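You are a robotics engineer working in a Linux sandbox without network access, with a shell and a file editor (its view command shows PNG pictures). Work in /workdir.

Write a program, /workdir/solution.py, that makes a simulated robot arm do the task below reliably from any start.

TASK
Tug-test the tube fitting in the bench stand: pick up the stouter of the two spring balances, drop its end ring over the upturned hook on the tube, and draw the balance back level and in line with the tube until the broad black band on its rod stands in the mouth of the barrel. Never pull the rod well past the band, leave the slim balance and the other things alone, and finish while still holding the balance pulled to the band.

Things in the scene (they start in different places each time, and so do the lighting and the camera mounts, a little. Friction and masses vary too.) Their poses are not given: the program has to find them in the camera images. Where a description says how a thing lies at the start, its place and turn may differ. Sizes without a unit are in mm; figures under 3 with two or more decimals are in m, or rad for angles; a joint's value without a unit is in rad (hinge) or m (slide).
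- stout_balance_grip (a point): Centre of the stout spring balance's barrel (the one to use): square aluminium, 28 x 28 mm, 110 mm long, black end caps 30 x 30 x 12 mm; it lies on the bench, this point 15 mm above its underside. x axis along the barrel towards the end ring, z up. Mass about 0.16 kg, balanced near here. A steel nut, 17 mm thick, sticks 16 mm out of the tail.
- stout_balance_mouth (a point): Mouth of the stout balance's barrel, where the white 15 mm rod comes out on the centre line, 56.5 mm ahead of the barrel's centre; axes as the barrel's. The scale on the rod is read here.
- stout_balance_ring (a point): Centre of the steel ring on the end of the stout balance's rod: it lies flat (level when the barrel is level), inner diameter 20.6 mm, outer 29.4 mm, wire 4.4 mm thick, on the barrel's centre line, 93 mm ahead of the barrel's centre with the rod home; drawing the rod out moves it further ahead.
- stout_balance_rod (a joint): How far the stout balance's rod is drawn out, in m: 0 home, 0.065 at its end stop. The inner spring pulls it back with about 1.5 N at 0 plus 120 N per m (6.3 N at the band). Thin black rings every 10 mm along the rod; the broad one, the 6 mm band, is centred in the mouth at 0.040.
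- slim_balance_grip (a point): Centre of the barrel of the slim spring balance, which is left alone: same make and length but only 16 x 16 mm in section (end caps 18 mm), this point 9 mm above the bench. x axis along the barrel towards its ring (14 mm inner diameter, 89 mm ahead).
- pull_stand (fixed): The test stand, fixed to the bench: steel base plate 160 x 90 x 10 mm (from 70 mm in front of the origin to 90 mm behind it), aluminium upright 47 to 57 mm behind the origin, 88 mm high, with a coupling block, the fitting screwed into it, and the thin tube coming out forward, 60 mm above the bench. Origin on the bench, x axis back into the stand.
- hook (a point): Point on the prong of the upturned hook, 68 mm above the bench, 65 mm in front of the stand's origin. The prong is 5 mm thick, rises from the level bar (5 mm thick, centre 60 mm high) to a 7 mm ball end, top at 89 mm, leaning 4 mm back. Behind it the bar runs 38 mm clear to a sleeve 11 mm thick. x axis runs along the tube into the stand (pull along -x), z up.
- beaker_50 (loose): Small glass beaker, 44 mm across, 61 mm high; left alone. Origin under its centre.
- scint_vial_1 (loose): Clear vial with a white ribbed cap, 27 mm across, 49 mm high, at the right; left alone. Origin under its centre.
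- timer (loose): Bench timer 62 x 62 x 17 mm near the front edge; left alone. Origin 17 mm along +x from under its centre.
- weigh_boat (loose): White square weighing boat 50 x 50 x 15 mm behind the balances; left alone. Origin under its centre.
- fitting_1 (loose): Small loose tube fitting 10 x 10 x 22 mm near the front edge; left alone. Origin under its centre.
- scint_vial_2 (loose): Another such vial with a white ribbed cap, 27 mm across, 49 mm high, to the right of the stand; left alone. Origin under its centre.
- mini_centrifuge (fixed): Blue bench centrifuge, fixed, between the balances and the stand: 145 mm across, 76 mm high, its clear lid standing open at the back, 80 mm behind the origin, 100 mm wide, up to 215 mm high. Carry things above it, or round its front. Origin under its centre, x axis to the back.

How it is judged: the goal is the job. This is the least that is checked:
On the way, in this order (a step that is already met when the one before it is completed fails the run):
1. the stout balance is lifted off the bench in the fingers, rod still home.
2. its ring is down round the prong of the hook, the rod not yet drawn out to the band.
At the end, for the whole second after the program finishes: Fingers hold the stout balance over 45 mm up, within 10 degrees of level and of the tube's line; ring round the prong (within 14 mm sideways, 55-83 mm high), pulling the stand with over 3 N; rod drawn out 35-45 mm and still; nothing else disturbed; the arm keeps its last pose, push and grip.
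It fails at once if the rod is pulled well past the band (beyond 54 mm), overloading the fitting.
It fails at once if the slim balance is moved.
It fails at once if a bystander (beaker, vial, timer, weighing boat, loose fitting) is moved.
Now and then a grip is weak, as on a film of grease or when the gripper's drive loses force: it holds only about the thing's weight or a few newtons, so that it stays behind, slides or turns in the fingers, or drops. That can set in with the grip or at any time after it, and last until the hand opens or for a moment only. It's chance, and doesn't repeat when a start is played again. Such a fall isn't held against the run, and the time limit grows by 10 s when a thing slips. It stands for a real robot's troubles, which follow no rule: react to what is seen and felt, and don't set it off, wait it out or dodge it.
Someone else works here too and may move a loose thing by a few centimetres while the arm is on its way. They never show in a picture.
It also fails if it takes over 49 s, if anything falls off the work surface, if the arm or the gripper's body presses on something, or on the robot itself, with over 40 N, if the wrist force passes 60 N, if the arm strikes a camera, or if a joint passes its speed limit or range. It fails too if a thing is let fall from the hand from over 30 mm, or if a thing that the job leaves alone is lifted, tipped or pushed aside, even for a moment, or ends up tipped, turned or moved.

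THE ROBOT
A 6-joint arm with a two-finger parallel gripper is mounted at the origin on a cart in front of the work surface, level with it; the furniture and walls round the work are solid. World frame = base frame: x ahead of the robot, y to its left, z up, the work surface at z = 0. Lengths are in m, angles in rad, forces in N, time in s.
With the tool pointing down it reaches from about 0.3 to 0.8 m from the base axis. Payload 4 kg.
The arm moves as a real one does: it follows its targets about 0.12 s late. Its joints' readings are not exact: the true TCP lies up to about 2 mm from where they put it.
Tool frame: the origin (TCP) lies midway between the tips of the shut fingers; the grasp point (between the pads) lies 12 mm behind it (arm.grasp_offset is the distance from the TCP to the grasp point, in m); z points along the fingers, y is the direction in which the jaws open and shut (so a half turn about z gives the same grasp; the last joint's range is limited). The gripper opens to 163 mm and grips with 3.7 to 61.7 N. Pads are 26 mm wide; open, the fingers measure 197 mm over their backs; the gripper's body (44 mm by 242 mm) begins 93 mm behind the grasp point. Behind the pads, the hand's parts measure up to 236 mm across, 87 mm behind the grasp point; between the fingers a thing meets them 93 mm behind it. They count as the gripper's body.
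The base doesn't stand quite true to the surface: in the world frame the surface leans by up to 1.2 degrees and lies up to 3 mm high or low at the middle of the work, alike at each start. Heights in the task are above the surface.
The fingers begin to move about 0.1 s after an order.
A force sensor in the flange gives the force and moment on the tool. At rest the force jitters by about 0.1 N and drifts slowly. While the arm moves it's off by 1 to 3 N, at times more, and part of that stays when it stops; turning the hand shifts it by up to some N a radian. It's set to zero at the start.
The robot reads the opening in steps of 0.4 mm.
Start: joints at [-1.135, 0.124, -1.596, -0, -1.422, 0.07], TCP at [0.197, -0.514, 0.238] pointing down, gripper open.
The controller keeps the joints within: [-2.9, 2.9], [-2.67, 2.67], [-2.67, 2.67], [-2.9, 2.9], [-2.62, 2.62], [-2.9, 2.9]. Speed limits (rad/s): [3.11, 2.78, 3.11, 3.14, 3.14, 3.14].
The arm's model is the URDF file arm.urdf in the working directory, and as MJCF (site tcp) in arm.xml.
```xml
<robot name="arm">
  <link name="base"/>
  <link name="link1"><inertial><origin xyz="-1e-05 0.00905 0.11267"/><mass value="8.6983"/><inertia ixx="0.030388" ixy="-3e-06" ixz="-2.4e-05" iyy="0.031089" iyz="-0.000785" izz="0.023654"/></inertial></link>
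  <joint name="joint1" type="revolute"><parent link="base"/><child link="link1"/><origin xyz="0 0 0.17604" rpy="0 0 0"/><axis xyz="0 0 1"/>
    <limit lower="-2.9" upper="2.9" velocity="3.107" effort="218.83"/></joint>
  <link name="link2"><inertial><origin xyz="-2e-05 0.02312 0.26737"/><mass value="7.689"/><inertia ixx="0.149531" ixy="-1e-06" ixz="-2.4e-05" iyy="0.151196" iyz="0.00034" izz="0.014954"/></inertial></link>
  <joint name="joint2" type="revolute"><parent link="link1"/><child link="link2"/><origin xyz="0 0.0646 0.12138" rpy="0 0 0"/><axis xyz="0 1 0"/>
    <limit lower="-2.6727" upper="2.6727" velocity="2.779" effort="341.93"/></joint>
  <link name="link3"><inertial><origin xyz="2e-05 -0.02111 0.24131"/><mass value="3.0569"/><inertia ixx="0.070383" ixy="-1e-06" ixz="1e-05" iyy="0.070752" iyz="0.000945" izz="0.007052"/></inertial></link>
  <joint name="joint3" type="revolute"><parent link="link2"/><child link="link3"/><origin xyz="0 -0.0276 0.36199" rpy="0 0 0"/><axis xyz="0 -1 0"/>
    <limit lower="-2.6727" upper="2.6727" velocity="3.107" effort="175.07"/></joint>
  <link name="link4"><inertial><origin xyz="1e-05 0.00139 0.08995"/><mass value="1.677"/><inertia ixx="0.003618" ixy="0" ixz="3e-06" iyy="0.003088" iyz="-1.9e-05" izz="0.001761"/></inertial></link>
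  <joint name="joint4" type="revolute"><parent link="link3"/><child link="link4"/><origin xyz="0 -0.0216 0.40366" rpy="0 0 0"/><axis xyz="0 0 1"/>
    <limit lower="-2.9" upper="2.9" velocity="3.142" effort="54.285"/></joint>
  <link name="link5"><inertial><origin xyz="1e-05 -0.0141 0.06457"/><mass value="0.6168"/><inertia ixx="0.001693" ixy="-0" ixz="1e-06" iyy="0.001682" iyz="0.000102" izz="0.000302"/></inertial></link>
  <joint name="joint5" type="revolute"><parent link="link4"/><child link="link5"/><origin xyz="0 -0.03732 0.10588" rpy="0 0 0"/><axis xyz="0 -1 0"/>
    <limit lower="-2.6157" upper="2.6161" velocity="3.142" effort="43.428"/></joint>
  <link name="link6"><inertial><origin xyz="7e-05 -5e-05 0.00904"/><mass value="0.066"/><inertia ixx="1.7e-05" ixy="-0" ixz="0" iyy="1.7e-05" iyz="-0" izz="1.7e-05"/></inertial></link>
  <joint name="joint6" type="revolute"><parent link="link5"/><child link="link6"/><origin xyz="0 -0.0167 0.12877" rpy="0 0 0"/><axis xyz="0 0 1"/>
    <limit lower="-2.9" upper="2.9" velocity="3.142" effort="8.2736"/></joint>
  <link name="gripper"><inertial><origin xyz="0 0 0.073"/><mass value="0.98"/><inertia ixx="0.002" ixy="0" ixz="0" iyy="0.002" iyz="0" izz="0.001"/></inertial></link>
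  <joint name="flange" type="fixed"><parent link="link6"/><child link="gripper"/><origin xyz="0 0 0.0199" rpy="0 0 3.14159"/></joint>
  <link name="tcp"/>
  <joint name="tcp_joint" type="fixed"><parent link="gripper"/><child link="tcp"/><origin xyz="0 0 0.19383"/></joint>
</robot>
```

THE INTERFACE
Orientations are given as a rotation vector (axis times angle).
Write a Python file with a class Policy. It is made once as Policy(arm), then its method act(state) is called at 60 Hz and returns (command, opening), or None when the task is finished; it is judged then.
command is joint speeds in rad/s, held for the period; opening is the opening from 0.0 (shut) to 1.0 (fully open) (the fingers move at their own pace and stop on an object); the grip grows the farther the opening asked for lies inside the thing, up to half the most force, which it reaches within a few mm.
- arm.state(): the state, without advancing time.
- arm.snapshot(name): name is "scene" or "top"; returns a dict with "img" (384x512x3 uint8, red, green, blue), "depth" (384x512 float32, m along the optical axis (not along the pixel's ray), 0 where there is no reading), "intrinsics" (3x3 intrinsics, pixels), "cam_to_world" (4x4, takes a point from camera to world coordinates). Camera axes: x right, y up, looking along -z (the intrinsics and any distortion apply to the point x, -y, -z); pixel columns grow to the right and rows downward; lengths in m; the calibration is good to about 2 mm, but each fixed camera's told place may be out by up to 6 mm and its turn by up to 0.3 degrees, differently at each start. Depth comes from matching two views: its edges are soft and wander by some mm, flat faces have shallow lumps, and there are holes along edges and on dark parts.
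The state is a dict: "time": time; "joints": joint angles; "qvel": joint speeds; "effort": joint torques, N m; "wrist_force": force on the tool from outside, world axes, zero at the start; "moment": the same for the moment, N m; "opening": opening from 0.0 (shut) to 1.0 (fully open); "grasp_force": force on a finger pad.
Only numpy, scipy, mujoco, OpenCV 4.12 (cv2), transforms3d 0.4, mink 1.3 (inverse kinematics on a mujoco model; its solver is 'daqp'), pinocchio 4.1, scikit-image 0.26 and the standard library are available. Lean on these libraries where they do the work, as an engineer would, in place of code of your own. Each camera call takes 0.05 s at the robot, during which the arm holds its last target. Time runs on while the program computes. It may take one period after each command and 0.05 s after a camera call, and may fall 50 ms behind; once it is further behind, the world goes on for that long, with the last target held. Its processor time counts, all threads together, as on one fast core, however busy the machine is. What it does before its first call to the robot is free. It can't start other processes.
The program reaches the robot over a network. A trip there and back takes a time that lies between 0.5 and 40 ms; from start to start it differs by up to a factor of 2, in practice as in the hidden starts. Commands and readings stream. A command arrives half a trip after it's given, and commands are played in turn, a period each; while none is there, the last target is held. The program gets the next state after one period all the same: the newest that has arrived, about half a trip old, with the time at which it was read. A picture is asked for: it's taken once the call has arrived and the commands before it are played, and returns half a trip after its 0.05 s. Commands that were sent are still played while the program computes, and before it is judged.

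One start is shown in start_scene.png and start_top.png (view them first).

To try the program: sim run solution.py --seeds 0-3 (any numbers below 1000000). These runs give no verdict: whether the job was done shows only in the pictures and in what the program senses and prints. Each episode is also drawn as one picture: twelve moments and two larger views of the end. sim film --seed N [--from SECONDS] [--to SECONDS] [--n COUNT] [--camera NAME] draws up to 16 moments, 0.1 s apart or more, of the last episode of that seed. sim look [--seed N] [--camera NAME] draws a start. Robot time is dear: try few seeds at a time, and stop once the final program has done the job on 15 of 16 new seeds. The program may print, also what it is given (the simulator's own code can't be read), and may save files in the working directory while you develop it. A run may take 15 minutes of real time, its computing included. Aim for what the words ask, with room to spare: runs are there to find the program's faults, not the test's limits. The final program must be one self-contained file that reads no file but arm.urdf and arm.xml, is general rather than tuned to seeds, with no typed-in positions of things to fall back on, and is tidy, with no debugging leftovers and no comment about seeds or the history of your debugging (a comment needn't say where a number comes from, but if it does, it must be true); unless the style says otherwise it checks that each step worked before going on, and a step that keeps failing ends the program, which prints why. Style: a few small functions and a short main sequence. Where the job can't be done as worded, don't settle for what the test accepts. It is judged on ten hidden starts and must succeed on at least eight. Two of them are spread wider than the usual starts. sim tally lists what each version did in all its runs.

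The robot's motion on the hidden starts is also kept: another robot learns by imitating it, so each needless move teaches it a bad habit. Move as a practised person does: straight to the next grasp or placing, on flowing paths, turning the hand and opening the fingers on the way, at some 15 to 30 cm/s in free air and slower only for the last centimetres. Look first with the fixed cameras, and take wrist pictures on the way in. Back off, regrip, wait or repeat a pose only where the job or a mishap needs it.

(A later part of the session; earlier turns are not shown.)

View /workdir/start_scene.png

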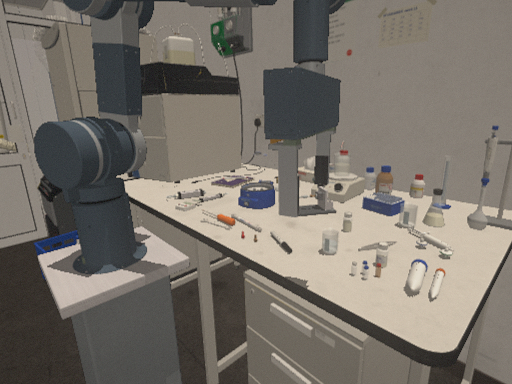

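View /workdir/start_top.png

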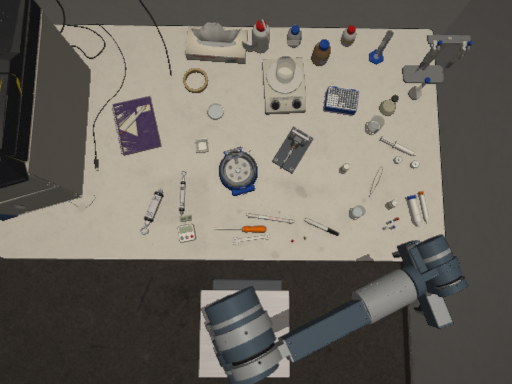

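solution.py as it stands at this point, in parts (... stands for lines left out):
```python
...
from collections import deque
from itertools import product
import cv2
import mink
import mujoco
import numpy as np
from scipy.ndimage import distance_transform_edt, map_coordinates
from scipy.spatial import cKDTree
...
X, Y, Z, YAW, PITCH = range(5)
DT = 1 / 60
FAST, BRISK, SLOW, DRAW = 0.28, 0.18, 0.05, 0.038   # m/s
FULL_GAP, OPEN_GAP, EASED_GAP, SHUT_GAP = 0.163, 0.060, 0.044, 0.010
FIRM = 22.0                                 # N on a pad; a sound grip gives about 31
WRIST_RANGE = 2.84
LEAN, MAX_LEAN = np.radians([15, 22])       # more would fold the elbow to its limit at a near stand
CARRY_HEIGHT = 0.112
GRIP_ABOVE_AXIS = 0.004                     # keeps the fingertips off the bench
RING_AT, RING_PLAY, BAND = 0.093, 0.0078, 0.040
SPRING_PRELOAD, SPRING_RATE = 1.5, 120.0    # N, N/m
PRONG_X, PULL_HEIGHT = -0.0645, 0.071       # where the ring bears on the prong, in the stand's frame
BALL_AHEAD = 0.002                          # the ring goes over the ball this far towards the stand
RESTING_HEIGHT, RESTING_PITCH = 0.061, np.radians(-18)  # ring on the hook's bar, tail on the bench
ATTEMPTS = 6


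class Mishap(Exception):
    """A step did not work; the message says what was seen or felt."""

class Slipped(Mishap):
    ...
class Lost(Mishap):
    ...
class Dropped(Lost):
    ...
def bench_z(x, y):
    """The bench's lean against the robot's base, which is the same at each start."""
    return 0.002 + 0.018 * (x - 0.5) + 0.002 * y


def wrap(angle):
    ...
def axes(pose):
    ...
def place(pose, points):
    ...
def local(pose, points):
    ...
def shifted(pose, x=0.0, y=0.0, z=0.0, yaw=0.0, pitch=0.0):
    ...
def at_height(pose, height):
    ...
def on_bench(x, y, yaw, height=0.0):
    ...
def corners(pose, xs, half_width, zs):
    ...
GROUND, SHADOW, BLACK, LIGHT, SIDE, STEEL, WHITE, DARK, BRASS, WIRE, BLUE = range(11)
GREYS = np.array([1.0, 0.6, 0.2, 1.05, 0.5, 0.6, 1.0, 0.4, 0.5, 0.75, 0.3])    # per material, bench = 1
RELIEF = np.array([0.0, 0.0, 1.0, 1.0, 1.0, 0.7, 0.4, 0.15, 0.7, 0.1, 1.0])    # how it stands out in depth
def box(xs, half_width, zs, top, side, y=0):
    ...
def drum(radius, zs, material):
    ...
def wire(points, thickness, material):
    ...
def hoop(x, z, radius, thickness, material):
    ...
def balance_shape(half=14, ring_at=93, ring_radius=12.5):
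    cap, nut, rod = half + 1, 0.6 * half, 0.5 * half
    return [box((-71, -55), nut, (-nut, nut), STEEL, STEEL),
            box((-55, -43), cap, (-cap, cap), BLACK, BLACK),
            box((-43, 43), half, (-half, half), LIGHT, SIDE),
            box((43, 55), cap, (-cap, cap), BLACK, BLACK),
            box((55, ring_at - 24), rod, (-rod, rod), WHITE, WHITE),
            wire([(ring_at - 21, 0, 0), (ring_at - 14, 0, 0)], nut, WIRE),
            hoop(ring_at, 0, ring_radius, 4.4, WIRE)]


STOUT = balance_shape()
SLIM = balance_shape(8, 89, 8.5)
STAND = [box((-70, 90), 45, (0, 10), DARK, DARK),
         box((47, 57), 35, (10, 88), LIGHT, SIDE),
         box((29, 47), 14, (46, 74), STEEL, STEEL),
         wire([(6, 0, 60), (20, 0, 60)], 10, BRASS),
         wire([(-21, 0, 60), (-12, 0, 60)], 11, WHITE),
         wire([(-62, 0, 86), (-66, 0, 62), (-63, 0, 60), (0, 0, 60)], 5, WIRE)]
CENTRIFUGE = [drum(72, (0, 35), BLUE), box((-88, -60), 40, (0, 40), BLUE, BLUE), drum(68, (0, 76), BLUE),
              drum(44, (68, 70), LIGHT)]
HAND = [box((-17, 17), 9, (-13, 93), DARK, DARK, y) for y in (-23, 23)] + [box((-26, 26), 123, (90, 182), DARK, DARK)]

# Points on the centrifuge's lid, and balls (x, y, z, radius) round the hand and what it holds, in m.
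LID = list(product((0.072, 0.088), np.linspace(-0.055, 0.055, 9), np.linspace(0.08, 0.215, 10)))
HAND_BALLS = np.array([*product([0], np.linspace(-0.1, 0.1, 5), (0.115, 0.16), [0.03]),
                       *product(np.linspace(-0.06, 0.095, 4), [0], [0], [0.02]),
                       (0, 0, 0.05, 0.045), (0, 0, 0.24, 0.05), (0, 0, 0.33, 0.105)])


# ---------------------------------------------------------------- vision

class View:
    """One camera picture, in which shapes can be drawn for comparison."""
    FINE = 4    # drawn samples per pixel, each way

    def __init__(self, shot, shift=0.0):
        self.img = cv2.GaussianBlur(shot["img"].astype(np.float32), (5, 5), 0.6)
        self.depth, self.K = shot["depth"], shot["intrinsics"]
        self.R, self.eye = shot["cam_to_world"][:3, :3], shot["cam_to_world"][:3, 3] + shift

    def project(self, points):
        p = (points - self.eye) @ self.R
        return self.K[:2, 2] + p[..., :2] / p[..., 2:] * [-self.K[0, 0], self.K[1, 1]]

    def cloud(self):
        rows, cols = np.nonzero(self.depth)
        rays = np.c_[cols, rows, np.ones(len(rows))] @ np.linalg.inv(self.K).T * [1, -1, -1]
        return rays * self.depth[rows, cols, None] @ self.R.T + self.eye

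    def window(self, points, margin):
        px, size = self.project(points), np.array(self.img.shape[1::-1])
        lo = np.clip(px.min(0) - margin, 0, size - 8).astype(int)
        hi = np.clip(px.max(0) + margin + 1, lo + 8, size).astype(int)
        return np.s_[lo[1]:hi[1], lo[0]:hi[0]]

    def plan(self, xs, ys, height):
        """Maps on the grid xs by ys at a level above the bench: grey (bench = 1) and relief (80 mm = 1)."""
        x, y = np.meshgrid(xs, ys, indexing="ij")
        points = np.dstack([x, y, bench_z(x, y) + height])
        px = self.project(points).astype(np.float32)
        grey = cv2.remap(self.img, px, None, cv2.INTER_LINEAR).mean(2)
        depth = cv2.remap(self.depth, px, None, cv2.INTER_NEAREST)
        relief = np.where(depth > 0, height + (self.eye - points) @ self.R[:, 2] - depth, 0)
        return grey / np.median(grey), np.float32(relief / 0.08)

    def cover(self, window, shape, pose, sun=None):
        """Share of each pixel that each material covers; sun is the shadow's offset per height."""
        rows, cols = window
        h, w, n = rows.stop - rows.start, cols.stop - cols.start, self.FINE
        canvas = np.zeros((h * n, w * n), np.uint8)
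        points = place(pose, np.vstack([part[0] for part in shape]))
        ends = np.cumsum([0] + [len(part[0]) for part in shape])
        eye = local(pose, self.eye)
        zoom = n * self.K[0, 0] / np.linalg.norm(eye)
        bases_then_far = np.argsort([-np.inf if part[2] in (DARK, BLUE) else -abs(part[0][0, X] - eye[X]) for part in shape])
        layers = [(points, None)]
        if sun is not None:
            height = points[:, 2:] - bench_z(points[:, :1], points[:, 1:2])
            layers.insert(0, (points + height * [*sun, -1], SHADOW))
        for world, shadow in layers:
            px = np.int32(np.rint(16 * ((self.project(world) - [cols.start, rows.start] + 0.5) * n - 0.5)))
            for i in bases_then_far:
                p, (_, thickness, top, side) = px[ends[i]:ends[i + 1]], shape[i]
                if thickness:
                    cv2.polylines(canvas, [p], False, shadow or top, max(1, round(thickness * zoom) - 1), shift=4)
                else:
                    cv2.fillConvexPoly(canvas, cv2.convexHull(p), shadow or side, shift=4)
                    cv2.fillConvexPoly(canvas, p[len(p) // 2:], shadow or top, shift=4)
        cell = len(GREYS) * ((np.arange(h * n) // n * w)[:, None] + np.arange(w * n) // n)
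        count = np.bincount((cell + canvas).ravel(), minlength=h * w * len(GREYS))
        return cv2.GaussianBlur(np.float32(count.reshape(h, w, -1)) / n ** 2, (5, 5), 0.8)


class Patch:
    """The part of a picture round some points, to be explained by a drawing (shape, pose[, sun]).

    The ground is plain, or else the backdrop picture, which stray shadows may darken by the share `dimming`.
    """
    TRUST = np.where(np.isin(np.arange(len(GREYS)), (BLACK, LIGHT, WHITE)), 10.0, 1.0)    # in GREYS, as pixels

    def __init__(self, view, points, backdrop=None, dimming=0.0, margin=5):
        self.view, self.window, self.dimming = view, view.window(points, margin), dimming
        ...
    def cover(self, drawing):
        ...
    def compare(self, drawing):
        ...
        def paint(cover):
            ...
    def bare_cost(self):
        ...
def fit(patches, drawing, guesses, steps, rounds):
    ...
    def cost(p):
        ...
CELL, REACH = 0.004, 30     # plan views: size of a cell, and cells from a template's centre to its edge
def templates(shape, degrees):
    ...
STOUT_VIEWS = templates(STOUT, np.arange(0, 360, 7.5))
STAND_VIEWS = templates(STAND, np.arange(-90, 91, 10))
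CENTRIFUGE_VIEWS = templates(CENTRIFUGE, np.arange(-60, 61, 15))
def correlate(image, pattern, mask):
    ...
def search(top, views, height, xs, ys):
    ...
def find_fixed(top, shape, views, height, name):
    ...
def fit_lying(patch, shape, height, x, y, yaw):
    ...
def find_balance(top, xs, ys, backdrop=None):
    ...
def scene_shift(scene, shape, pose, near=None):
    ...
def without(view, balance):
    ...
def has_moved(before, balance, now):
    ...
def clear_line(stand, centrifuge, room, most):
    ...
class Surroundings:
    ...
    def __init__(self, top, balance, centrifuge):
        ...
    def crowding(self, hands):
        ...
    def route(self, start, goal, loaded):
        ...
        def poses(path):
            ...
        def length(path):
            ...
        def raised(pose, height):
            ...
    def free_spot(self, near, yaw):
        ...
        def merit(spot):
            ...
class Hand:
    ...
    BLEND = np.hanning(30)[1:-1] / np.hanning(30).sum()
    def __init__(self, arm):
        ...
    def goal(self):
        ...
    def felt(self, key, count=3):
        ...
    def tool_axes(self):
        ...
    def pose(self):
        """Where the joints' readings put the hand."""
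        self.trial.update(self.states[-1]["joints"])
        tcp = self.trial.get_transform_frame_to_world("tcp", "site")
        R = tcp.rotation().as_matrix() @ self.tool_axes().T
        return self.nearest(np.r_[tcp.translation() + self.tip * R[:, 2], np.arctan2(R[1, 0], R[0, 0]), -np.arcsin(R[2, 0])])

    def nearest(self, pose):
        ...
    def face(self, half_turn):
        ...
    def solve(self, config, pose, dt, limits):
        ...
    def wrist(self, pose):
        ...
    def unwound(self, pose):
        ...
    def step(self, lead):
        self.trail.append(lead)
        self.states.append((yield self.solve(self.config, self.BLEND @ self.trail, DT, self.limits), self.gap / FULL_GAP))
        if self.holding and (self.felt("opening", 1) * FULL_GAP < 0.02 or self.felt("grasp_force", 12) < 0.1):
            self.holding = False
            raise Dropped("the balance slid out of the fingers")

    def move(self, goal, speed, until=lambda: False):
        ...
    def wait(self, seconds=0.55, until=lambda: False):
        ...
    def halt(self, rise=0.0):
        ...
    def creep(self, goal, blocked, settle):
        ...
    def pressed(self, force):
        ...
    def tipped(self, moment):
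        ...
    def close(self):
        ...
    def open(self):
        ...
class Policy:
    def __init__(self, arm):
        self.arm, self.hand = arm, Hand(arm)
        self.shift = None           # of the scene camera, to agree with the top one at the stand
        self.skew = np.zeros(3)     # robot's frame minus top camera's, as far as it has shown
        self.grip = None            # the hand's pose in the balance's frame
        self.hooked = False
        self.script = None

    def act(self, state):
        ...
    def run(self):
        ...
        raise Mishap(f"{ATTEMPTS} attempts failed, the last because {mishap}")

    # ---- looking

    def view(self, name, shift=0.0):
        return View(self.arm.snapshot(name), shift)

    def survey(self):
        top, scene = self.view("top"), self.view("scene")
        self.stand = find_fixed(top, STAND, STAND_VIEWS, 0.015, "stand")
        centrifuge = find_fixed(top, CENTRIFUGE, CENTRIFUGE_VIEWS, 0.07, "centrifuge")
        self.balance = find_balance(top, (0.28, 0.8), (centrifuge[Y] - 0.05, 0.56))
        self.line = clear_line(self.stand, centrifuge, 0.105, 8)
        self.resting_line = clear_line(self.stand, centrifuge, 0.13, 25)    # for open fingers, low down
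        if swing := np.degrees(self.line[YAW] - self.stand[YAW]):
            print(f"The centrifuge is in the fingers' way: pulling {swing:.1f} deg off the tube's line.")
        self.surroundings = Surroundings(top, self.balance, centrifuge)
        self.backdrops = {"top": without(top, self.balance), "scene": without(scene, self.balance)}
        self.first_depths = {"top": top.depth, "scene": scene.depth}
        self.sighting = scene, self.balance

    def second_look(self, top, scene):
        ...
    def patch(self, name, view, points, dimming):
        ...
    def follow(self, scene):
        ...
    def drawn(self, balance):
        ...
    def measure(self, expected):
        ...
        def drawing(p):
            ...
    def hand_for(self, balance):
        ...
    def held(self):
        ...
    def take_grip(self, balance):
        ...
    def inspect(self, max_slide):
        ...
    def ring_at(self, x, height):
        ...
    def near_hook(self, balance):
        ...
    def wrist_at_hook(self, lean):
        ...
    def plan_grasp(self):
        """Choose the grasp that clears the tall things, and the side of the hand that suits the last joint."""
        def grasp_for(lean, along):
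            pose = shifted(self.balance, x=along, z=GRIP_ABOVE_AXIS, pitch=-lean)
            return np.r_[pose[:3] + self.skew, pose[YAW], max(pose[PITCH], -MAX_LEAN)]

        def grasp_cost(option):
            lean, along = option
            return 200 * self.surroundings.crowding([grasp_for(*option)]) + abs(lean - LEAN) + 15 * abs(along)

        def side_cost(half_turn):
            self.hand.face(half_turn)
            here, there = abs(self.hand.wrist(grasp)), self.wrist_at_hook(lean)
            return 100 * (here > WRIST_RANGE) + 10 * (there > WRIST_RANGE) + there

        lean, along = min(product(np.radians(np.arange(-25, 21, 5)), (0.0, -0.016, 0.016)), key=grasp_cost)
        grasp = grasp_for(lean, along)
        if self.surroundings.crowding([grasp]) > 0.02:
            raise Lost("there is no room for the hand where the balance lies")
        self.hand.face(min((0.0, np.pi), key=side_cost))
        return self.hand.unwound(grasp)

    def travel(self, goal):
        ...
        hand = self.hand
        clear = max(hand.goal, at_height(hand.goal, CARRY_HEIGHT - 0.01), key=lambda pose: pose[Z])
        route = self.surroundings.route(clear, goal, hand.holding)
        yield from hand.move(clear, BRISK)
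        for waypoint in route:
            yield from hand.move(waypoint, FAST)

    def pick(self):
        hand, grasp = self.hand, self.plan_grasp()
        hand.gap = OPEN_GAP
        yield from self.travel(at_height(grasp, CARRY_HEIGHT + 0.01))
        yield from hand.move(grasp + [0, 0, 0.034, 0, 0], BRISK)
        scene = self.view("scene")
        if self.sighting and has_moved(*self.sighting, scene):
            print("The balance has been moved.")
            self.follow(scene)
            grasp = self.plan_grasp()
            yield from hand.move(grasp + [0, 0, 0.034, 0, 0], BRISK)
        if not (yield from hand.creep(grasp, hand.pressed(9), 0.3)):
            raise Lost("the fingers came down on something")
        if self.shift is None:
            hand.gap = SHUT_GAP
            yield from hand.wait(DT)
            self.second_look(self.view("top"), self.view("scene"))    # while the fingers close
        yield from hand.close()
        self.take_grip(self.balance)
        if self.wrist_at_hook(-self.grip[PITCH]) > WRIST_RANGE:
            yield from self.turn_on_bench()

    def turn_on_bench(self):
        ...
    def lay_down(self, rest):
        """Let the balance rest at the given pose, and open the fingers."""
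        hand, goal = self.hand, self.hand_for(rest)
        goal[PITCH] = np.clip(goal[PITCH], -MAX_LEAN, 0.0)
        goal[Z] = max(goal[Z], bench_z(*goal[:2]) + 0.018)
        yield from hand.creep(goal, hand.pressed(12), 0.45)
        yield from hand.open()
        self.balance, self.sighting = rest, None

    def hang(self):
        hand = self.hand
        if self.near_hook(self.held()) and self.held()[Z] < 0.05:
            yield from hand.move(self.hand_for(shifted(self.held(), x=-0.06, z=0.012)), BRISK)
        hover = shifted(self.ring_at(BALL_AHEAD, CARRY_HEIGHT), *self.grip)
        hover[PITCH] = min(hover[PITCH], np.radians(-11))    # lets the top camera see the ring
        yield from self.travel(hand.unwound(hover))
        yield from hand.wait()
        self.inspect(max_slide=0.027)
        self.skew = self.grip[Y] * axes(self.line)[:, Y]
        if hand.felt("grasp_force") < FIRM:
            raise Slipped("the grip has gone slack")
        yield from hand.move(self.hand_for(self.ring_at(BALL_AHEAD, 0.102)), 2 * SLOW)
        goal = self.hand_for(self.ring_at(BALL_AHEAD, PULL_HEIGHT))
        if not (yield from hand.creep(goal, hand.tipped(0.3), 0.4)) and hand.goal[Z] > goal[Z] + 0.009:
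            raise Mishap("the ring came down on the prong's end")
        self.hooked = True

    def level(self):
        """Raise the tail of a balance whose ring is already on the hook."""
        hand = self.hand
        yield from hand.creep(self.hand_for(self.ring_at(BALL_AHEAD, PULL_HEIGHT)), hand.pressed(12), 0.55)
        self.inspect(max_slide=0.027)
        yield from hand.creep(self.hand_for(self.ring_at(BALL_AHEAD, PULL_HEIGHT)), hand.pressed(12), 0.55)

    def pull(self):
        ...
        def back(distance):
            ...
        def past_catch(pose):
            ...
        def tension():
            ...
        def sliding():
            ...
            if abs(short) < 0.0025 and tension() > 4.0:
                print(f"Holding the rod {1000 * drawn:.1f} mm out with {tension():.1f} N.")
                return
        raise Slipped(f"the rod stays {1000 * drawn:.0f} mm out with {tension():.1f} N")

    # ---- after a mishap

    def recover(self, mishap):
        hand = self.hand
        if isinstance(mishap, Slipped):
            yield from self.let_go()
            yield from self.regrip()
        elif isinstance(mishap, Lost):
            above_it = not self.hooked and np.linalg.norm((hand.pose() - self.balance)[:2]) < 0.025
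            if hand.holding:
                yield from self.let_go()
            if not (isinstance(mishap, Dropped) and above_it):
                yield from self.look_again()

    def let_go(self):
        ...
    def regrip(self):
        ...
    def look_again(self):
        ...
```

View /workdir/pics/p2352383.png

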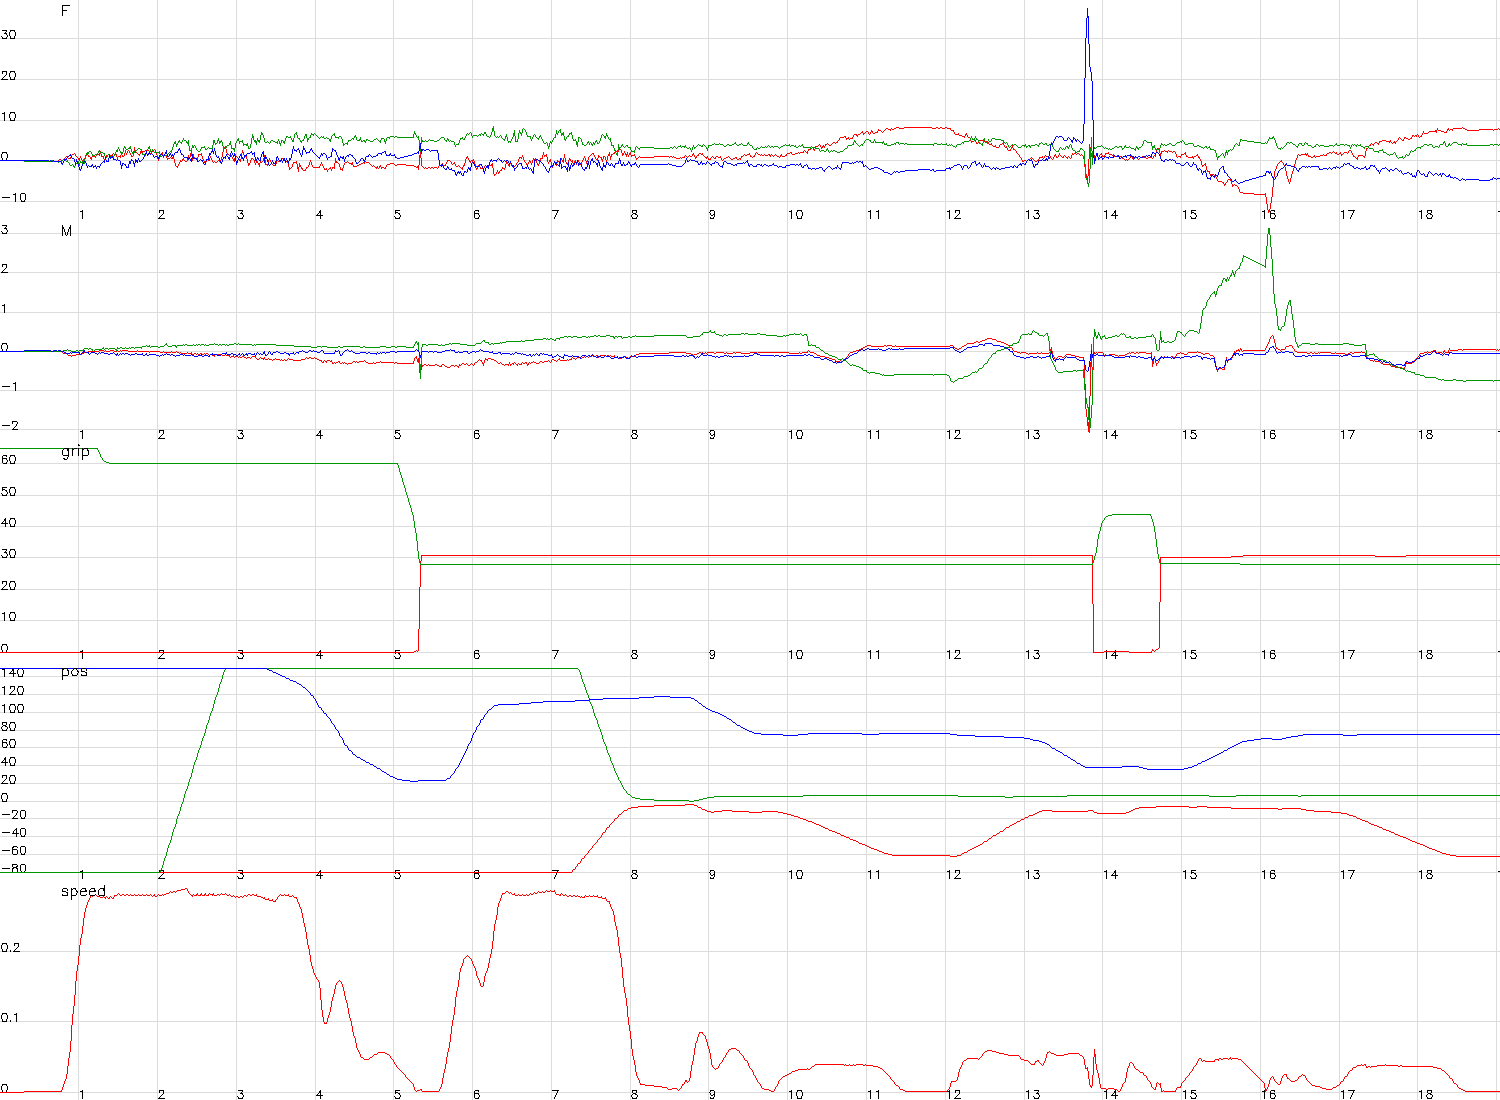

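```bash
cd /workdir; python3 - <<'E'
s=open('solution.py').read()
def rep(a,b):
    global s
    assert s.count(a)>=1,a
    s=s.replace(a,b)
rep("0.061, np.radians(-18)","0.062, np.radians(-19)")
rep("goal[Z] = max(goal[Z], bench_z(*goal[:2]) + 0.018)","goal[Z] = max(goal[Z], bench_z(*goal[:2]) + 0.018) + 0.002")
rep('''        yield from hand.creep(self.hand_for(self.ring_at(BALL_AHEAD, PULL_HEIGHT)), hand.pressed(12), 0.55)
        self.inspect(max_slide=0.027)''','''        # Aim short at first: a pull only stretches the spring, but a push jams the ring on the prong.
        yield from hand.creep(self.hand_for(self.ring_at(-0.004, PULL_HEIGHT)), hand.pressed(12), 0.55)
        self.inspect(max_slide=0.027)''')
rep('''        self.shift = None           # of''','''        self.stand = self.line = self.resting_line = self.surroundings = None
        self.backdrops = self.first_depths = None       # per camera; the backdrops lack the balance
        self.balance = None         # where it was last seen or laid
        self.sighting = None        # a scene picture of it lying there, and its pose in that picture
        self.shift = None           # of''')
rep('''        return self.nearest(np.r_[tcp.translation() + self.tip * R[:, 2], np.arctan2(R[1, 0], R[0, 0]), -np.arcsin(R[2, 0])])''',
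'''        yaw, pitch = np.arctan2(R[1, 0], R[0, 0]), -np.arcsin(R[2, 0])
        return self.nearest(np.r_[tcp.translation() + self.tip * R[:, 2], yaw, pitch])''')
rep('''        self.states.append((yield self.solve(self.config, self.BLEND @ self.trail, DT, self.limits), self.gap / FULL_GAP))
''','''        speeds = self.solve(self.config, self.BLEND @ self.trail, DT, self.limits)
        self.states.append((yield speeds, self.gap / FULL_GAP))
''')
rep('''    def pick(self):
''','''    def pick(self):
        """Go to the balance, check on the way down that it still lies there, and grip it."""
''')
rep('''    def hang(self):
        hand = self.hand
        if self.near_hook(self.held()) and self.held()[Z] < 0.05:
''','''    def hang(self):
        """Carry the ring over the prong, measure where it is, and let it down."""
        hand = self.hand
        if self.near_hook(self.held()) and self.held()[Z] < 0.05:    # first out from under the hook
''')
rep('''    def recover(self, mishap):
''','''    def recover(self, mishap):
        """Get back to a known state; other mishaps just need their step repeated."""
''')
rep('''    def survey(self):
''','''    def survey(self):
        """Find the things while the arm is still out of the way."""
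''')
rep("if self.surroundings.crowding([grasp]) > 0.02:\n            raise Lost(","if self.surroundings.crowding([grasp]) > 0.02:\n            raise Mishap(")
rep('''"""The bench's lean against the robot's base, which is the same at each start."""''','''"""The bench's plane, which is the same at each start; calibrated with the depth cameras."""''')
rep('''    The ground is plain, or else the backdrop picture, which stray shadows may darken by the share `dimming`.''','''    The ground is plain, or else the backdrop picture. Stray shadows may darken a pixel by the share `dimming`.''')
rep("TRUST = np.where(np.isin(np.arange(len(GREYS)), (BLACK, LIGHT, WHITE)), 10.0, 1.0)    # in GREYS, as pixels","TRUST = np.where(np.isin(np.arange(len(GREYS)), (BLACK, LIGHT, WHITE)), 10.0, 1.0)    # pixels' worth, of GREYS")
open('solution.py','w').write(s)
E
tail -9 dev_fake.py > f.txt; cat solution.py rec.py f.txt > dev_fake.py; tail -10 dev_fake.py | head -3; sim run dev_fake.py --seeds 4 | grep -v drawn,; awk 'length>120{print FILENAME": "FNR}' solution.py; sed -n '1,/^# -* motion/p' solution.py
```

```text
        return r
        return r

seed 4: ran (20.16 s, 1.03 s of it while the program computed)
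  peaks (forces smoothed over 0.04 s; joint_speed as a share of its limit): {'wrist_N': 6.83, 'joint_speed': 0.27}
  printed:
    The centrifuge is in the fingers' way: pulling 4.5 deg off the tube's line.
      t=0.0 id 2440892 bal [ 0.49   0.279  0.017  6.192 -0.018] stand [ 0.679 -0.16   0.005 -0.614 -0.014] lean -16 half 0.0 wrist 1.0 crowd 0.0
      t=7.9 measure (array([-3.2, -4.7, -2.5]), 'pitch', 3.2, 'ring', array([-67.2,  -4.8, 104.6]), 'drawn', -4.9)
      t=11.0 measure (array([ 0.4,  0. , -1.6]), 'pitch', 2.4, 'ring', array([-101.7,   -2.6,   66.3]), 'drawn', 29.4)
    Mishap: faked.
      t=15.7 measure (array([-0.8, -0. , -1.3]), 'pitch', 0.8, 'ring', array([-69.5,  -0.8,  67.7]), 'drawn', -2.7)
      t=18.5 measure (array([ 0.7,  0. , -1.1]), 'pitch', 0.4, 'ring', array([-111.5,   -3.4,   70.2]), 'drawn', 39.3)
    Holding the rod 39.3 mm out with 8.0 N.
1 run
solution.py: 110
solution.py: 197
solution.py: 428
solution.py: 723
"""Tug-test a tube fitting with the stout spring balance.

The things are found by drawing simple shapes and comparing them with the pictures. The hand
leans back while it holds the balance, so that the top camera sees past the wrist: ring and
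hook are then measured in the same pictures and the cameras' mounting errors cancel. The draw
is counted from where the wrist feels the ring catch, and is checked by sight and by force.

A pose is (x, y, z, yaw, pitch); a positive pitch dips its x axis.
"""
from collections import deque
from itertools import product

import cv2
import mink
import mujoco
import numpy as np
from scipy.ndimage import distance_transform_edt, map_coordinates
from scipy.spatial import cKDTree

cv2.setNumThreads(1)

X, Y, Z, YAW, PITCH = range(5)
DT = 1 / 60
FAST, BRISK, SLOW, DRAW = 0.28, 0.18, 0.05, 0.038   # m/s
FULL_GAP, OPEN_GAP, EASED_GAP, SHUT_GAP = 0.163, 0.060, 0.044, 0.010
FIRM = 22.0                                 # N on a pad; a sound grip gives about 31
WRIST_RANGE = 2.84
LEAN, MAX_LEAN = np.radians([15, 22])       # more would fold the elbow to its limit at a near stand
CARRY_HEIGHT = 0.112
GRIP_ABOVE_AXIS = 0.004                     # keeps the fingertips off the bench
RING_AT, RING_PLAY, BAND = 0.093, 0.0078, 0.040
SPRING_PRELOAD, SPRING_RATE = 1.5, 120.0    # N, N/m
PRONG_X, PULL_HEIGHT = -0.0645, 0.071       # where the ring bears on the prong, in the stand's frame
BALL_AHEAD = 0.002                          # the ring goes over the ball this far towards the stand
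RESTING_HEIGHT, RESTING_PITCH = 0.062, np.radians(-19)  # ring on the hook's bar, tail on the bench
ATTEMPTS = 6


class Mishap(Exception):
    """A step did not work; the message says what was seen or felt."""


class Slipped(Mishap):
    """The balance is still in the fingers but has to be gripped anew."""


class Lost(Mishap):
    """The balance is not where it was thought to be."""


class Dropped(Lost):
    """The balance has slid out of the fingers."""


# ---------------------------------------------------------------- geometry

def bench_z(x, y):
    """The bench's plane, which is the same at each start; calibrated with the depth cameras."""
    return 0.002 + 0.018 * (x - 0.5) + 0.002 * y


def wrap(angle):
    return (angle + np.pi) % (2 * np.pi) - np.pi


def axes(pose):
    cy, sy, cp, sp = np.cos(pose[YAW]), np.sin(pose[YAW]), np.cos(pose[PITCH]), np.sin(pose[PITCH])
    return np.array([[cy * cp, -sy, cy * sp], [sy * cp, cy, sy * sp], [-sp, 0, cp]])


def place(pose, points):
    return np.asarray(points) @ axes(pose).T + pose[:3]


def local(pose, points):
    return (points - pose[:3]) @ axes(pose)


def shifted(pose, x=0.0, y=0.0, z=0.0, yaw=0.0, pitch=0.0):
    return np.r_[place(pose, (x, y, z)), pose[YAW] + yaw, pose[PITCH] + pitch]


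def at_height(pose, height):
    return np.r_[pose[:2], bench_z(*pose[:2]) + height, pose[3:]]


def on_bench(x, y, yaw, height=0.0):
    rise = bench_z(x + np.cos(yaw), y + np.sin(yaw)) - bench_z(x, y)
    return np.array([x, y, bench_z(x, y) + height, yaw, -rise])


def corners(pose, xs, half_width, zs):
    return place(pose, list(product(xs, (-half_width, half_width), zs)))


# ---------------------------------------------------------------- shapes, in mm

GROUND, SHADOW, BLACK, LIGHT, SIDE, STEEL, WHITE, DARK, BRASS, WIRE, BLUE = range(11)
GREYS = np.array([1.0, 0.6, 0.2, 1.05, 0.5, 0.6, 1.0, 0.4, 0.5, 0.75, 0.3])    # per material, bench = 1
RELIEF = np.array([0.0, 0.0, 1.0, 1.0, 1.0, 0.7, 0.4, 0.15, 0.7, 0.1, 1.0])    # how it stands out in depth


def box(xs, half_width, zs, top, side, y=0):
    points = [(a, y + b * half_width, c) for c in zs for a, b in zip(np.repeat(xs, 2), (-1, 1, 1, -1))]
    return np.array(points) / 1000, 0, top, side


def drum(radius, zs, material):
    turn = np.linspace(0, 2 * np.pi, 24, endpoint=False)
    return np.array([(radius * np.cos(a), radius * np.sin(a), z) for z in zs for a in turn]) / 1000, 0, material, material


def wire(points, thickness, material):
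    return np.array(points) / 1000, thickness / 1000, material, material


def hoop(x, z, radius, thickness, material):
    turn = np.linspace(0, 2 * np.pi, 13)
    return wire(np.c_[x + radius * np.cos(turn), radius * np.sin(turn), np.full(13, z)], thickness, material)


def balance_shape(half=14, ring_at=93, ring_radius=12.5):
    cap, nut, rod = half + 1, 0.6 * half, 0.5 * half
    return [box((-71, -55), nut, (-nut, nut), STEEL, STEEL),
            box((-55, -43), cap, (-cap, cap), BLACK, BLACK),
            box((-43, 43), half, (-half, half), LIGHT, SIDE),
            box((43, 55), cap, (-cap, cap), BLACK, BLACK),
            box((55, ring_at - 24), rod, (-rod, rod), WHITE, WHITE),
            wire([(ring_at - 21, 0, 0), (ring_at - 14, 0, 0)], nut, WIRE),
            hoop(ring_at, 0, ring_radius, 4.4, WIRE)]


STOUT = balance_shape()
SLIM = balance_shape(8, 89, 8.5)
STAND = [box((-70, 90), 45, (0, 10), DARK, DARK),
         box((47, 57), 35, (10, 88), LIGHT, SIDE),
         box((29, 47), 14, (46, 74), STEEL, STEEL),
         wire([(6, 0, 60), (20, 0, 60)], 10, BRASS),
         wire([(-21, 0, 60), (-12, 0, 60)], 11, WHITE),
         wire([(-62, 0, 86), (-66, 0, 62), (-63, 0, 60), (0, 0, 60)], 5, WIRE)]
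CENTRIFUGE = [drum(72, (0, 35), BLUE), box((-88, -60), 40, (0, 40), BLUE, BLUE), drum(68, (0, 76), BLUE),
              drum(44, (68, 70), LIGHT)]
HAND = [box((-17, 17), 9, (-13, 93), DARK, DARK, y) for y in (-23, 23)] + [box((-26, 26), 123, (90, 182), DARK, DARK)]

# Points on the centrifuge's lid, and balls (x, y, z, radius) round the hand and what it holds, in m.
LID = list(product((0.072, 0.088), np.linspace(-0.055, 0.055, 9), np.linspace(0.08, 0.215, 10)))
HAND_BALLS = np.array([*product([0], np.linspace(-0.1, 0.1, 5), (0.115, 0.16), [0.03]),
                       *product(np.linspace(-0.06, 0.095, 4), [0], [0], [0.02]),
                       (0, 0, 0.05, 0.045), (0, 0, 0.24, 0.05), (0, 0, 0.33, 0.105)])


# ---------------------------------------------------------------- vision

class View:
    """One camera picture, in which shapes can be drawn for comparison."""
    FINE = 4    # drawn samples per pixel, each way

    def __init__(self, shot, shift=0.0):
        self.img = cv2.GaussianBlur(shot["img"].astype(np.float32), (5, 5), 0.6)
        self.depth, self.K = shot["depth"], shot["intrinsics"]
        self.R, self.eye = shot["cam_to_world"][:3, :3], shot["cam_to_world"][:3, 3] + shift

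    def project(self, points):
        p = (points - self.eye) @ self.R
        return self.K[:2, 2] + p[..., :2] / p[..., 2:] * [-self.K[0, 0], self.K[1, 1]]

    def cloud(self):
        rows, cols = np.nonzero(self.depth)
        rays = np.c_[cols, rows, np.ones(len(rows))] @ np.linalg.inv(self.K).T * [1, -1, -1]
        return rays * self.depth[rows, cols, None] @ self.R.T + self.eye

    def window(self, points, margin):
        px, size = self.project(points), np.array(self.img.shape[1::-1])
        lo = np.clip(px.min(0) - margin, 0, size - 8).astype(int)
        hi = np.clip(px.max(0) + margin + 1, lo + 8, size).astype(int)
        return np.s_[lo[1]:hi[1], lo[0]:hi[0]]

    def plan(self, xs, ys, height):
        """Maps on the grid xs by ys at a level above the bench: grey (bench = 1) and relief (80 mm = 1)."""
        x, y = np.meshgrid(xs, ys, indexing="ij")
        points = np.dstack([x, y, bench_z(x, y) + height])
        px = self.project(points).astype(np.float32)
        grey = cv2.remap(self.img, px, None, cv2.INTER_LINEAR).mean(2)
        depth = cv2.remap(self.depth, px, None, cv2.INTER_NEAREST)
        relief = np.where(depth > 0, height + (self.eye - points) @ self.R[:, 2] - depth, 0)
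        return grey / np.median(grey), np.float32(relief / 0.08)

    def cover(self, window, shape, pose, sun=None):
        """Share of each pixel that each material covers; sun is the shadow's offset per height."""
        rows, cols = window
        h, w, n = rows.stop - rows.start, cols.stop - cols.start, self.FINE
        canvas = np.zeros((h * n, w * n), np.uint8)
        points = place(pose, np.vstack([part[0] for part in shape]))
        ends = np.cumsum([0] + [len(part[0]) for part in shape])
        eye = local(pose, self.eye)
        zoom = n * self.K[0, 0] / np.linalg.norm(eye)
        bases_then_far = np.argsort([-np.inf if part[2] in (DARK, BLUE) else -abs(part[0][0, X] - eye[X]) for part in shape])
        layers = [(points, None)]
        if sun is not None:
            height = points[:, 2:] - bench_z(points[:, :1], points[:, 1:2])
            layers.insert(0, (points + height * [*sun, -1], SHADOW))
        for world, shadow in layers:
            px = np.int32(np.rint(16 * ((self.project(world) - [cols.start, rows.start] + 0.5) * n - 0.5)))
            for i in bases_then_far:
                p, (_, thickness, top, side) = px[ends[i]:ends[i + 1]], shape[i]
                if thickness:
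                    cv2.polylines(canvas, [p], False, shadow or top, max(1, round(thickness * zoom) - 1), shift=4)
                else:
                    cv2.fillConvexPoly(canvas, cv2.convexHull(p), shadow or side, shift=4)
                    cv2.fillConvexPoly(canvas, p[len(p) // 2:], shadow or top, shift=4)
        cell = len(GREYS) * ((np.arange(h * n) // n * w)[:, None] + np.arange(w * n) // n)
        count = np.bincount((cell + canvas).ravel(), minlength=h * w * len(GREYS))
        return cv2.GaussianBlur(np.float32(count.reshape(h, w, -1)) / n ** 2, (5, 5), 0.8)


class Patch:
    """The part of a picture round some points, to be explained by a drawing (shape, pose[, sun]).

    The ground is plain, or else the backdrop picture. Stray shadows may darken a pixel by the share `dimming`.
    """
    TRUST = np.where(np.isin(np.arange(len(GREYS)), (BLACK, LIGHT, WHITE)), 10.0, 1.0)    # pixels' worth, of GREYS

    def __init__(self, view, points, backdrop=None, dimming=0.0, margin=5):
        self.view, self.window, self.dimming = view, view.window(points, margin), dimming
        self.seen = view.img[self.window].reshape(-1, 3)
        behind = self.seen if backdrop is None else backdrop[self.window].reshape(-1, 3)
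        self.bench = np.percentile(behind, 75, axis=0)
        self.ground = np.tile(self.bench, (len(behind), 1)) if backdrop is None else behind
        self.valid = np.ones(len(self.seen))

    def cover(self, drawing):
        return self.view.cover(self.window, *drawing).reshape(len(self.seen), -1)

    def compare(self, drawing):
        """Fit a colour to each material; returns a painter of covers, residuals, weights and a robust cost."""
        cover, usual = self.cover(drawing), np.outer(GREYS, self.bench)
        colours, lit = usual, np.ones((len(cover), 1))

        def paint(cover):
            return lit * (cover @ colours + cover[:, :1] * (self.ground - self.bench))

        for refit in (True, True, False):
            if self.dimming:
                ratio = lit * self.seen.sum(1, keepdims=True) / (paint(cover).sum(1, keepdims=True) + 1)
                lit = np.clip(0.15 + 0.85 * ratio, 1 - self.dimming, 1)
            residual = self.seen - paint(cover)
            misfit = (residual ** 2).sum(1) / 30 ** 2
            weight = self.valid / (1 + misfit)
            if refit:
                weighted = (lit * cover).T * weight
                colours = colours + np.linalg.solve(weighted @ (lit * cover) + np.diag(self.TRUST),
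                                                    weighted @ residual + self.TRUST[:, None] * (usual - colours))
        return paint, residual, weight, self.valid @ np.log1p(misfit)

    def bare_cost(self):
        """The cost with nothing drawn in the patch."""
        return self.compare((STOUT, on_bench(5.0, 0.0, 0.0)))[3]


def fit(patches, drawing, guesses, steps, rounds):
    """Refine the best of the guesses p until drawing(p) explains the patches; returns p and its cost."""
    def cost(p):
        return sum(patch.compare(drawing(p))[3] for patch in patches)

    p, steps = np.array(min(guesses, key=cost), float), np.array(steps)
    for _ in range(rounds):
        normal, gradient = 500 * np.eye(len(p)), np.zeros(len(p))
        for patch in patches:
            paint, residual, weight, _ = patch.compare(drawing(p))
            slopes = np.array([paint(patch.cover(drawing(p + d)) - patch.cover(drawing(p - d))).ravel()
                               for d in np.diag(steps)]) / 2
            weighted = slopes * np.repeat(weight, 3)
            normal += weighted @ slopes.T
            gradient += weighted @ residual.ravel()
        p = p + steps * np.clip(np.linalg.solve(normal, gradient), -2, 2)
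    return p, cost(p)


CELL, REACH = 0.004, 30     # plan views: size of a cell, and cells from a template's centre to its edge


def templates(shape, degrees):
    """Plan views of a shape at each yaw, each with a mask that reaches a little past its outline."""
    size, distance = 2 * REACH + 1, 100.0
    overhead = View({"img": np.zeros((size, size, 3)), "depth": None,
                     "intrinsics": np.array([[distance / CELL, 0, REACH], [0, distance / CELL, REACH], [0, 0, 1]]),
                     "cam_to_world": np.array([[0, -1, 0, 0], [1, 0, 0, 0], [0, 0, 1, distance], [0, 0, 0, 1]])})
    result = []
    for yaw in np.radians(degrees):
        cover = overhead.cover(np.s_[0:size, 0:size], shape, np.array([0, 0, 0, yaw, 0]))
        outline = cv2.convexHull(cv2.findNonZero(np.uint8(cover[..., GROUND] < 0.5)))
        mask = cv2.dilate(cv2.fillConvexPoly(np.zeros((size, size), np.float32), outline, 1), np.ones((5, 5)))
        result.append((yaw, np.float32([cover @ GREYS, cover @ RELIEF]), mask))
    return result


STOUT_VIEWS = templates(STOUT, np.arange(0, 360, 7.5))
STAND_VIEWS = templates(STAND, np.arange(-90, 91, 10))
CENTRIFUGE_VIEWS = templates(CENTRIFUGE, np.arange(-60, 61, 15))


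def correlate(image, pattern, mask):
    """Normalised correlation under a mask, with a floor on the contrast so that bare bench scores low."""
    kernel = mask * (pattern - np.average(pattern, weights=mask))
    mean, square = (cv2.matchTemplate(a, mask / mask.sum(), cv2.TM_CCORR) for a in (image, image ** 2))
    spread = np.sqrt(np.maximum(square - mean ** 2, 0.01) * mask.sum())
    return cv2.matchTemplate(image, kernel / np.linalg.norm(kernel), cv2.TM_CCORR) / spread


def search(top, views, height, xs, ys):
    """Yield (x, y, yaw) where the templates match within the ranges xs and ys, the best place first."""
    xs, ys = (np.arange(lo - REACH * CELL, hi + REACH * CELL, CELL) for lo, hi in (xs, ys))
    grey, relief = top.plan(xs, ys, height)
    scores = [0.6 * correlate(grey, p[0], mask) + 0.4 * correlate(relief, p[1], mask) for _, p, mask in views]
    best, which = np.max(scores, 0), np.argmax(scores, 0)
    while best.max() > 0.45:
        i, j = np.unravel_index(best.argmax(), best.shape)
        yield xs[i + REACH], ys[j + REACH], views[which[i, j]][0]
        cv2.circle(best, (int(j), int(i)), 9, -1, -1)


def find_fixed(top, shape, views, height, name):
    for x, y, yaw in search(top, views, height, (0.4, 0.85), (-0.55, 0.3)):
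        patch = Patch(top, place(on_bench(x, y, yaw), np.vstack([part[0] for part in shape])), margin=9)
        for rounds in (3, 4):
            guesses = [(x + d * np.cos(yaw), y + d * np.sin(yaw), yaw) for d in np.linspace(-0.024, 0.024, 17)]
            (x, y, yaw), _ = fit([patch], lambda p: (shape, on_bench(*p)), guesses, (0.0015, 0.0015, 0.025), rounds)
        return on_bench(x, y, yaw)
    raise Mishap(f"the {name} is not to be seen")


def fit_lying(patch, shape, height, x, y, yaw):
    """Pose and cost of a balance lying on the bench, fitted together with its shadow."""
    guesses = [(x, y, yaw, *sun) for sun in product((-0.6, -0.2, 0.2, 0.6), repeat=2)]
    p, cost = fit([patch], lambda p: (shape, on_bench(*p[:3], height), p[3:]), guesses,
                  (0.002, 0.002, 0.04, 0.1, 0.1), 3)
    return on_bench(*p[:3], height), cost


def find_balance(top, xs, ys, backdrop=None):
    """Pose of the stout balance lying within the ranges xs and ys."""
    for _, (x, y, yaw) in zip(range(5), search(top, STOUT_VIEWS, 0.022, xs, ys)):
        rough = on_bench(x, y, yaw)
        patch = Patch(top, corners(rough, (-0.11, 0.11), 0.02, (0, 0.03)), backdrop)
        patch.valid = patch.cover(([box((-115, 115), 24, (0, 30), DARK, DARK)], rough))[:, DARK]
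        pose, cost = min((fit_lying(patch, STOUT, 0.015, x, y, yaw + turn) for turn in (0, np.pi)), key=lambda r: r[1])
        if cost < 0.55 * patch.bare_cost() and cost < fit_lying(patch, SLIM, 0.009, x, y, pose[YAW])[1]:
            return pose
    raise Lost("the stout balance is not to be seen")


def scene_shift(scene, shape, pose, near=None):
    """The shift of the scene camera that makes it see a thing where the top camera does."""
    patch = Patch(scene, place(pose, np.vstack([part[0] for part in shape])))
    across = scene.R[:, :2]
    guesses = product(np.linspace(-0.018, 0.018, 7), repeat=2) if near is None else [-near @ across]
    p, _ = fit([patch], lambda p: (shape, np.r_[pose[:3] + across @ p, pose[3:]]), guesses, (0.002, 0.002), 5)
    return -across @ p


def without(view, balance):
    """The picture with the balance painted out."""
    window = view.window(corners(balance, (-0.09, 0.13), 0.035, (-0.025, 0.025)), 2)
    share = view.cover(window, [box((-85, 122), 30, (-23, 23), DARK, DARK)], balance)[..., [DARK]]
    img = view.img.copy()
    img[window] += share * (np.percentile(img[window], 75, axis=(0, 1)) - img[window])
    return img


def has_moved(before, balance, now):
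    """Whether pixels that showed the balance's dark parts have brightened; the hand's shadow only darkens."""
    window = now.window(corners(balance, (-0.055, 0.055), 0.015, (-0.015, 0.015)), 4)
    old, new = (view.img[window].max(2) for view in (before, now))
    bench, black = np.percentile(old, 85), old.min()
    return np.sum((old < black + 0.35 * (bench - black)) & (new > old + 0.1 * (bench - black))) >= 2


def clear_line(stand, centrifuge, room, most):
    """Frame on the bench under the prong, x along the tube; swung by up to `most` degrees
    if need be, so that the hand's track keeps `room` from the centrifuge's centre."""
    for swing in np.radians(np.arange(0, most + 0.1, 0.5)):
        line = shifted(stand, x=PRONG_X, yaw=swing)
        x, y, _ = local(line, centrifuge[:3])
        if np.hypot(max(0.0, -0.16 - x), y) > room:
            break
    return line


class Surroundings:
    """What the hand and the balance must keep clear of, from the first top picture."""

    def __init__(self, top, balance, centrifuge):
        cloud = top.cloud()
        tall = cloud[(cloud[:, Z] > 0.13) & (cloud[:, X] > 0.38)]    # the robot itself is nearer than that
        self.tall = cKDTree(np.vstack([tall[::4], place(centrifuge, LID)]))
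        self.centrifuge = centrifuge
        self.xs, self.ys = np.arange(0.2, 0.85, CELL), np.arange(-0.55, 0.6, CELL)
        grey, relief = top.plan(self.xs, self.ys, 0.01)
        cluttered = (np.hypot(*np.gradient(grey)) > 0.035) | (grey < 0.45) | (relief > 0.4)
        p = local(balance, np.dstack(np.meshgrid(self.xs, self.ys, [balance[Z]], indexing="ij")))
        vacated = (abs(p[..., X] - 0.018) < 0.105) & (abs(p[..., Y]) < 0.03)
        self.room = CELL * distance_transform_edt(~cluttered | vacated)

    def crowding(self, hands):
        """How far the hand poses, all told, intrude on a 25 mm margin round the tall things."""
        centres = np.array([place(hand, HAND_BALLS[:, :3]) for hand in hands])
        distance = self.tall.query(centres, distance_upper_bound=0.14)[0]
        return np.maximum(0.0, np.max(0.025 + HAND_BALLS[:, 3] - distance, axis=1)).sum()

    def route(self, start, goal, loaded):
        """Waypoints of the shortest clear way to goal; a load goes round the centrifuge rather than over it."""
        def poses(path):
            return np.vstack([np.linspace(a, b, 2 + int(np.linalg.norm((b - a) * [1, 1, 1, 0.12, 0.2]) / 0.02))
                              for a, b in zip([start] + path, path)])

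        def length(path):
            points = poses(path)[:, :3]
            overhang = max(0.0, 0.12 - np.linalg.norm(points[:, :2] - self.centrifuge[:2], axis=1).min())
            return np.linalg.norm(np.diff(points, axis=0), axis=1).sum() + 5 * loaded * overhang

        def raised(pose, height):
            return np.r_[pose[:2], max(pose[Z], height), pose[3:]]

        paths = [[goal]]
        for offset in ((-0.13, 0), (-0.17, 0), (-0.13, 0.1), (-0.13, 0.2), (-0.05, 0.26)):
            via = self.centrifuge[:2] + offset
            first, second = (np.linalg.norm(via - end[:2]) for end in (start, goal))
            paths += [[np.r_[via, (start + share * (goal - start))[Z:]], goal] for share in (first / (first + second), 0, 1)]
        for height, path in product((0.18, 0.28), paths[:8]):
            paths.append([raised(start, height), *path] if loaded else
                         [raised(pose, height) for pose in [start, *path]] + [goal])
        paths.sort(key=length)
        return (next((path for path in paths if self.crowding(poses(path)) < 0.006), None)
                or min(paths, key=lambda path: self.crowding(poses(path))))

    def free_spot(self, near, yaw):
        """A bare place close to near where the balance can lie at the given yaw, fingers beside it."""
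        outline = [(x, 0, 0) for x in np.linspace(-0.06, 0.095, 9)] + [(0, -0.035, 0), (0, 0.035, 0)]

        def merit(spot):
            cells = (place(spot, outline)[:, :2] - [self.xs[0], self.ys[0]]) / CELL
            return min(map_coordinates(self.room, cells.T, order=0).min(), 0.045) - 0.1 * np.hypot(*(spot - near)[:2])

        spots = [on_bench(*(near[:2] + step), yaw, 0.015) for step in product(np.linspace(-0.15, 0.15, 17), repeat=2)]
        spots = sorted((s for s in spots if 0.39 < np.hypot(*s[:2]) < 0.7), key=merit, reverse=True)
        return next((s for s in spots if not self.crowding([shifted(s, pitch=-LEAN)])), spots[0])


# ---------------------------------------------------------------- motion
```

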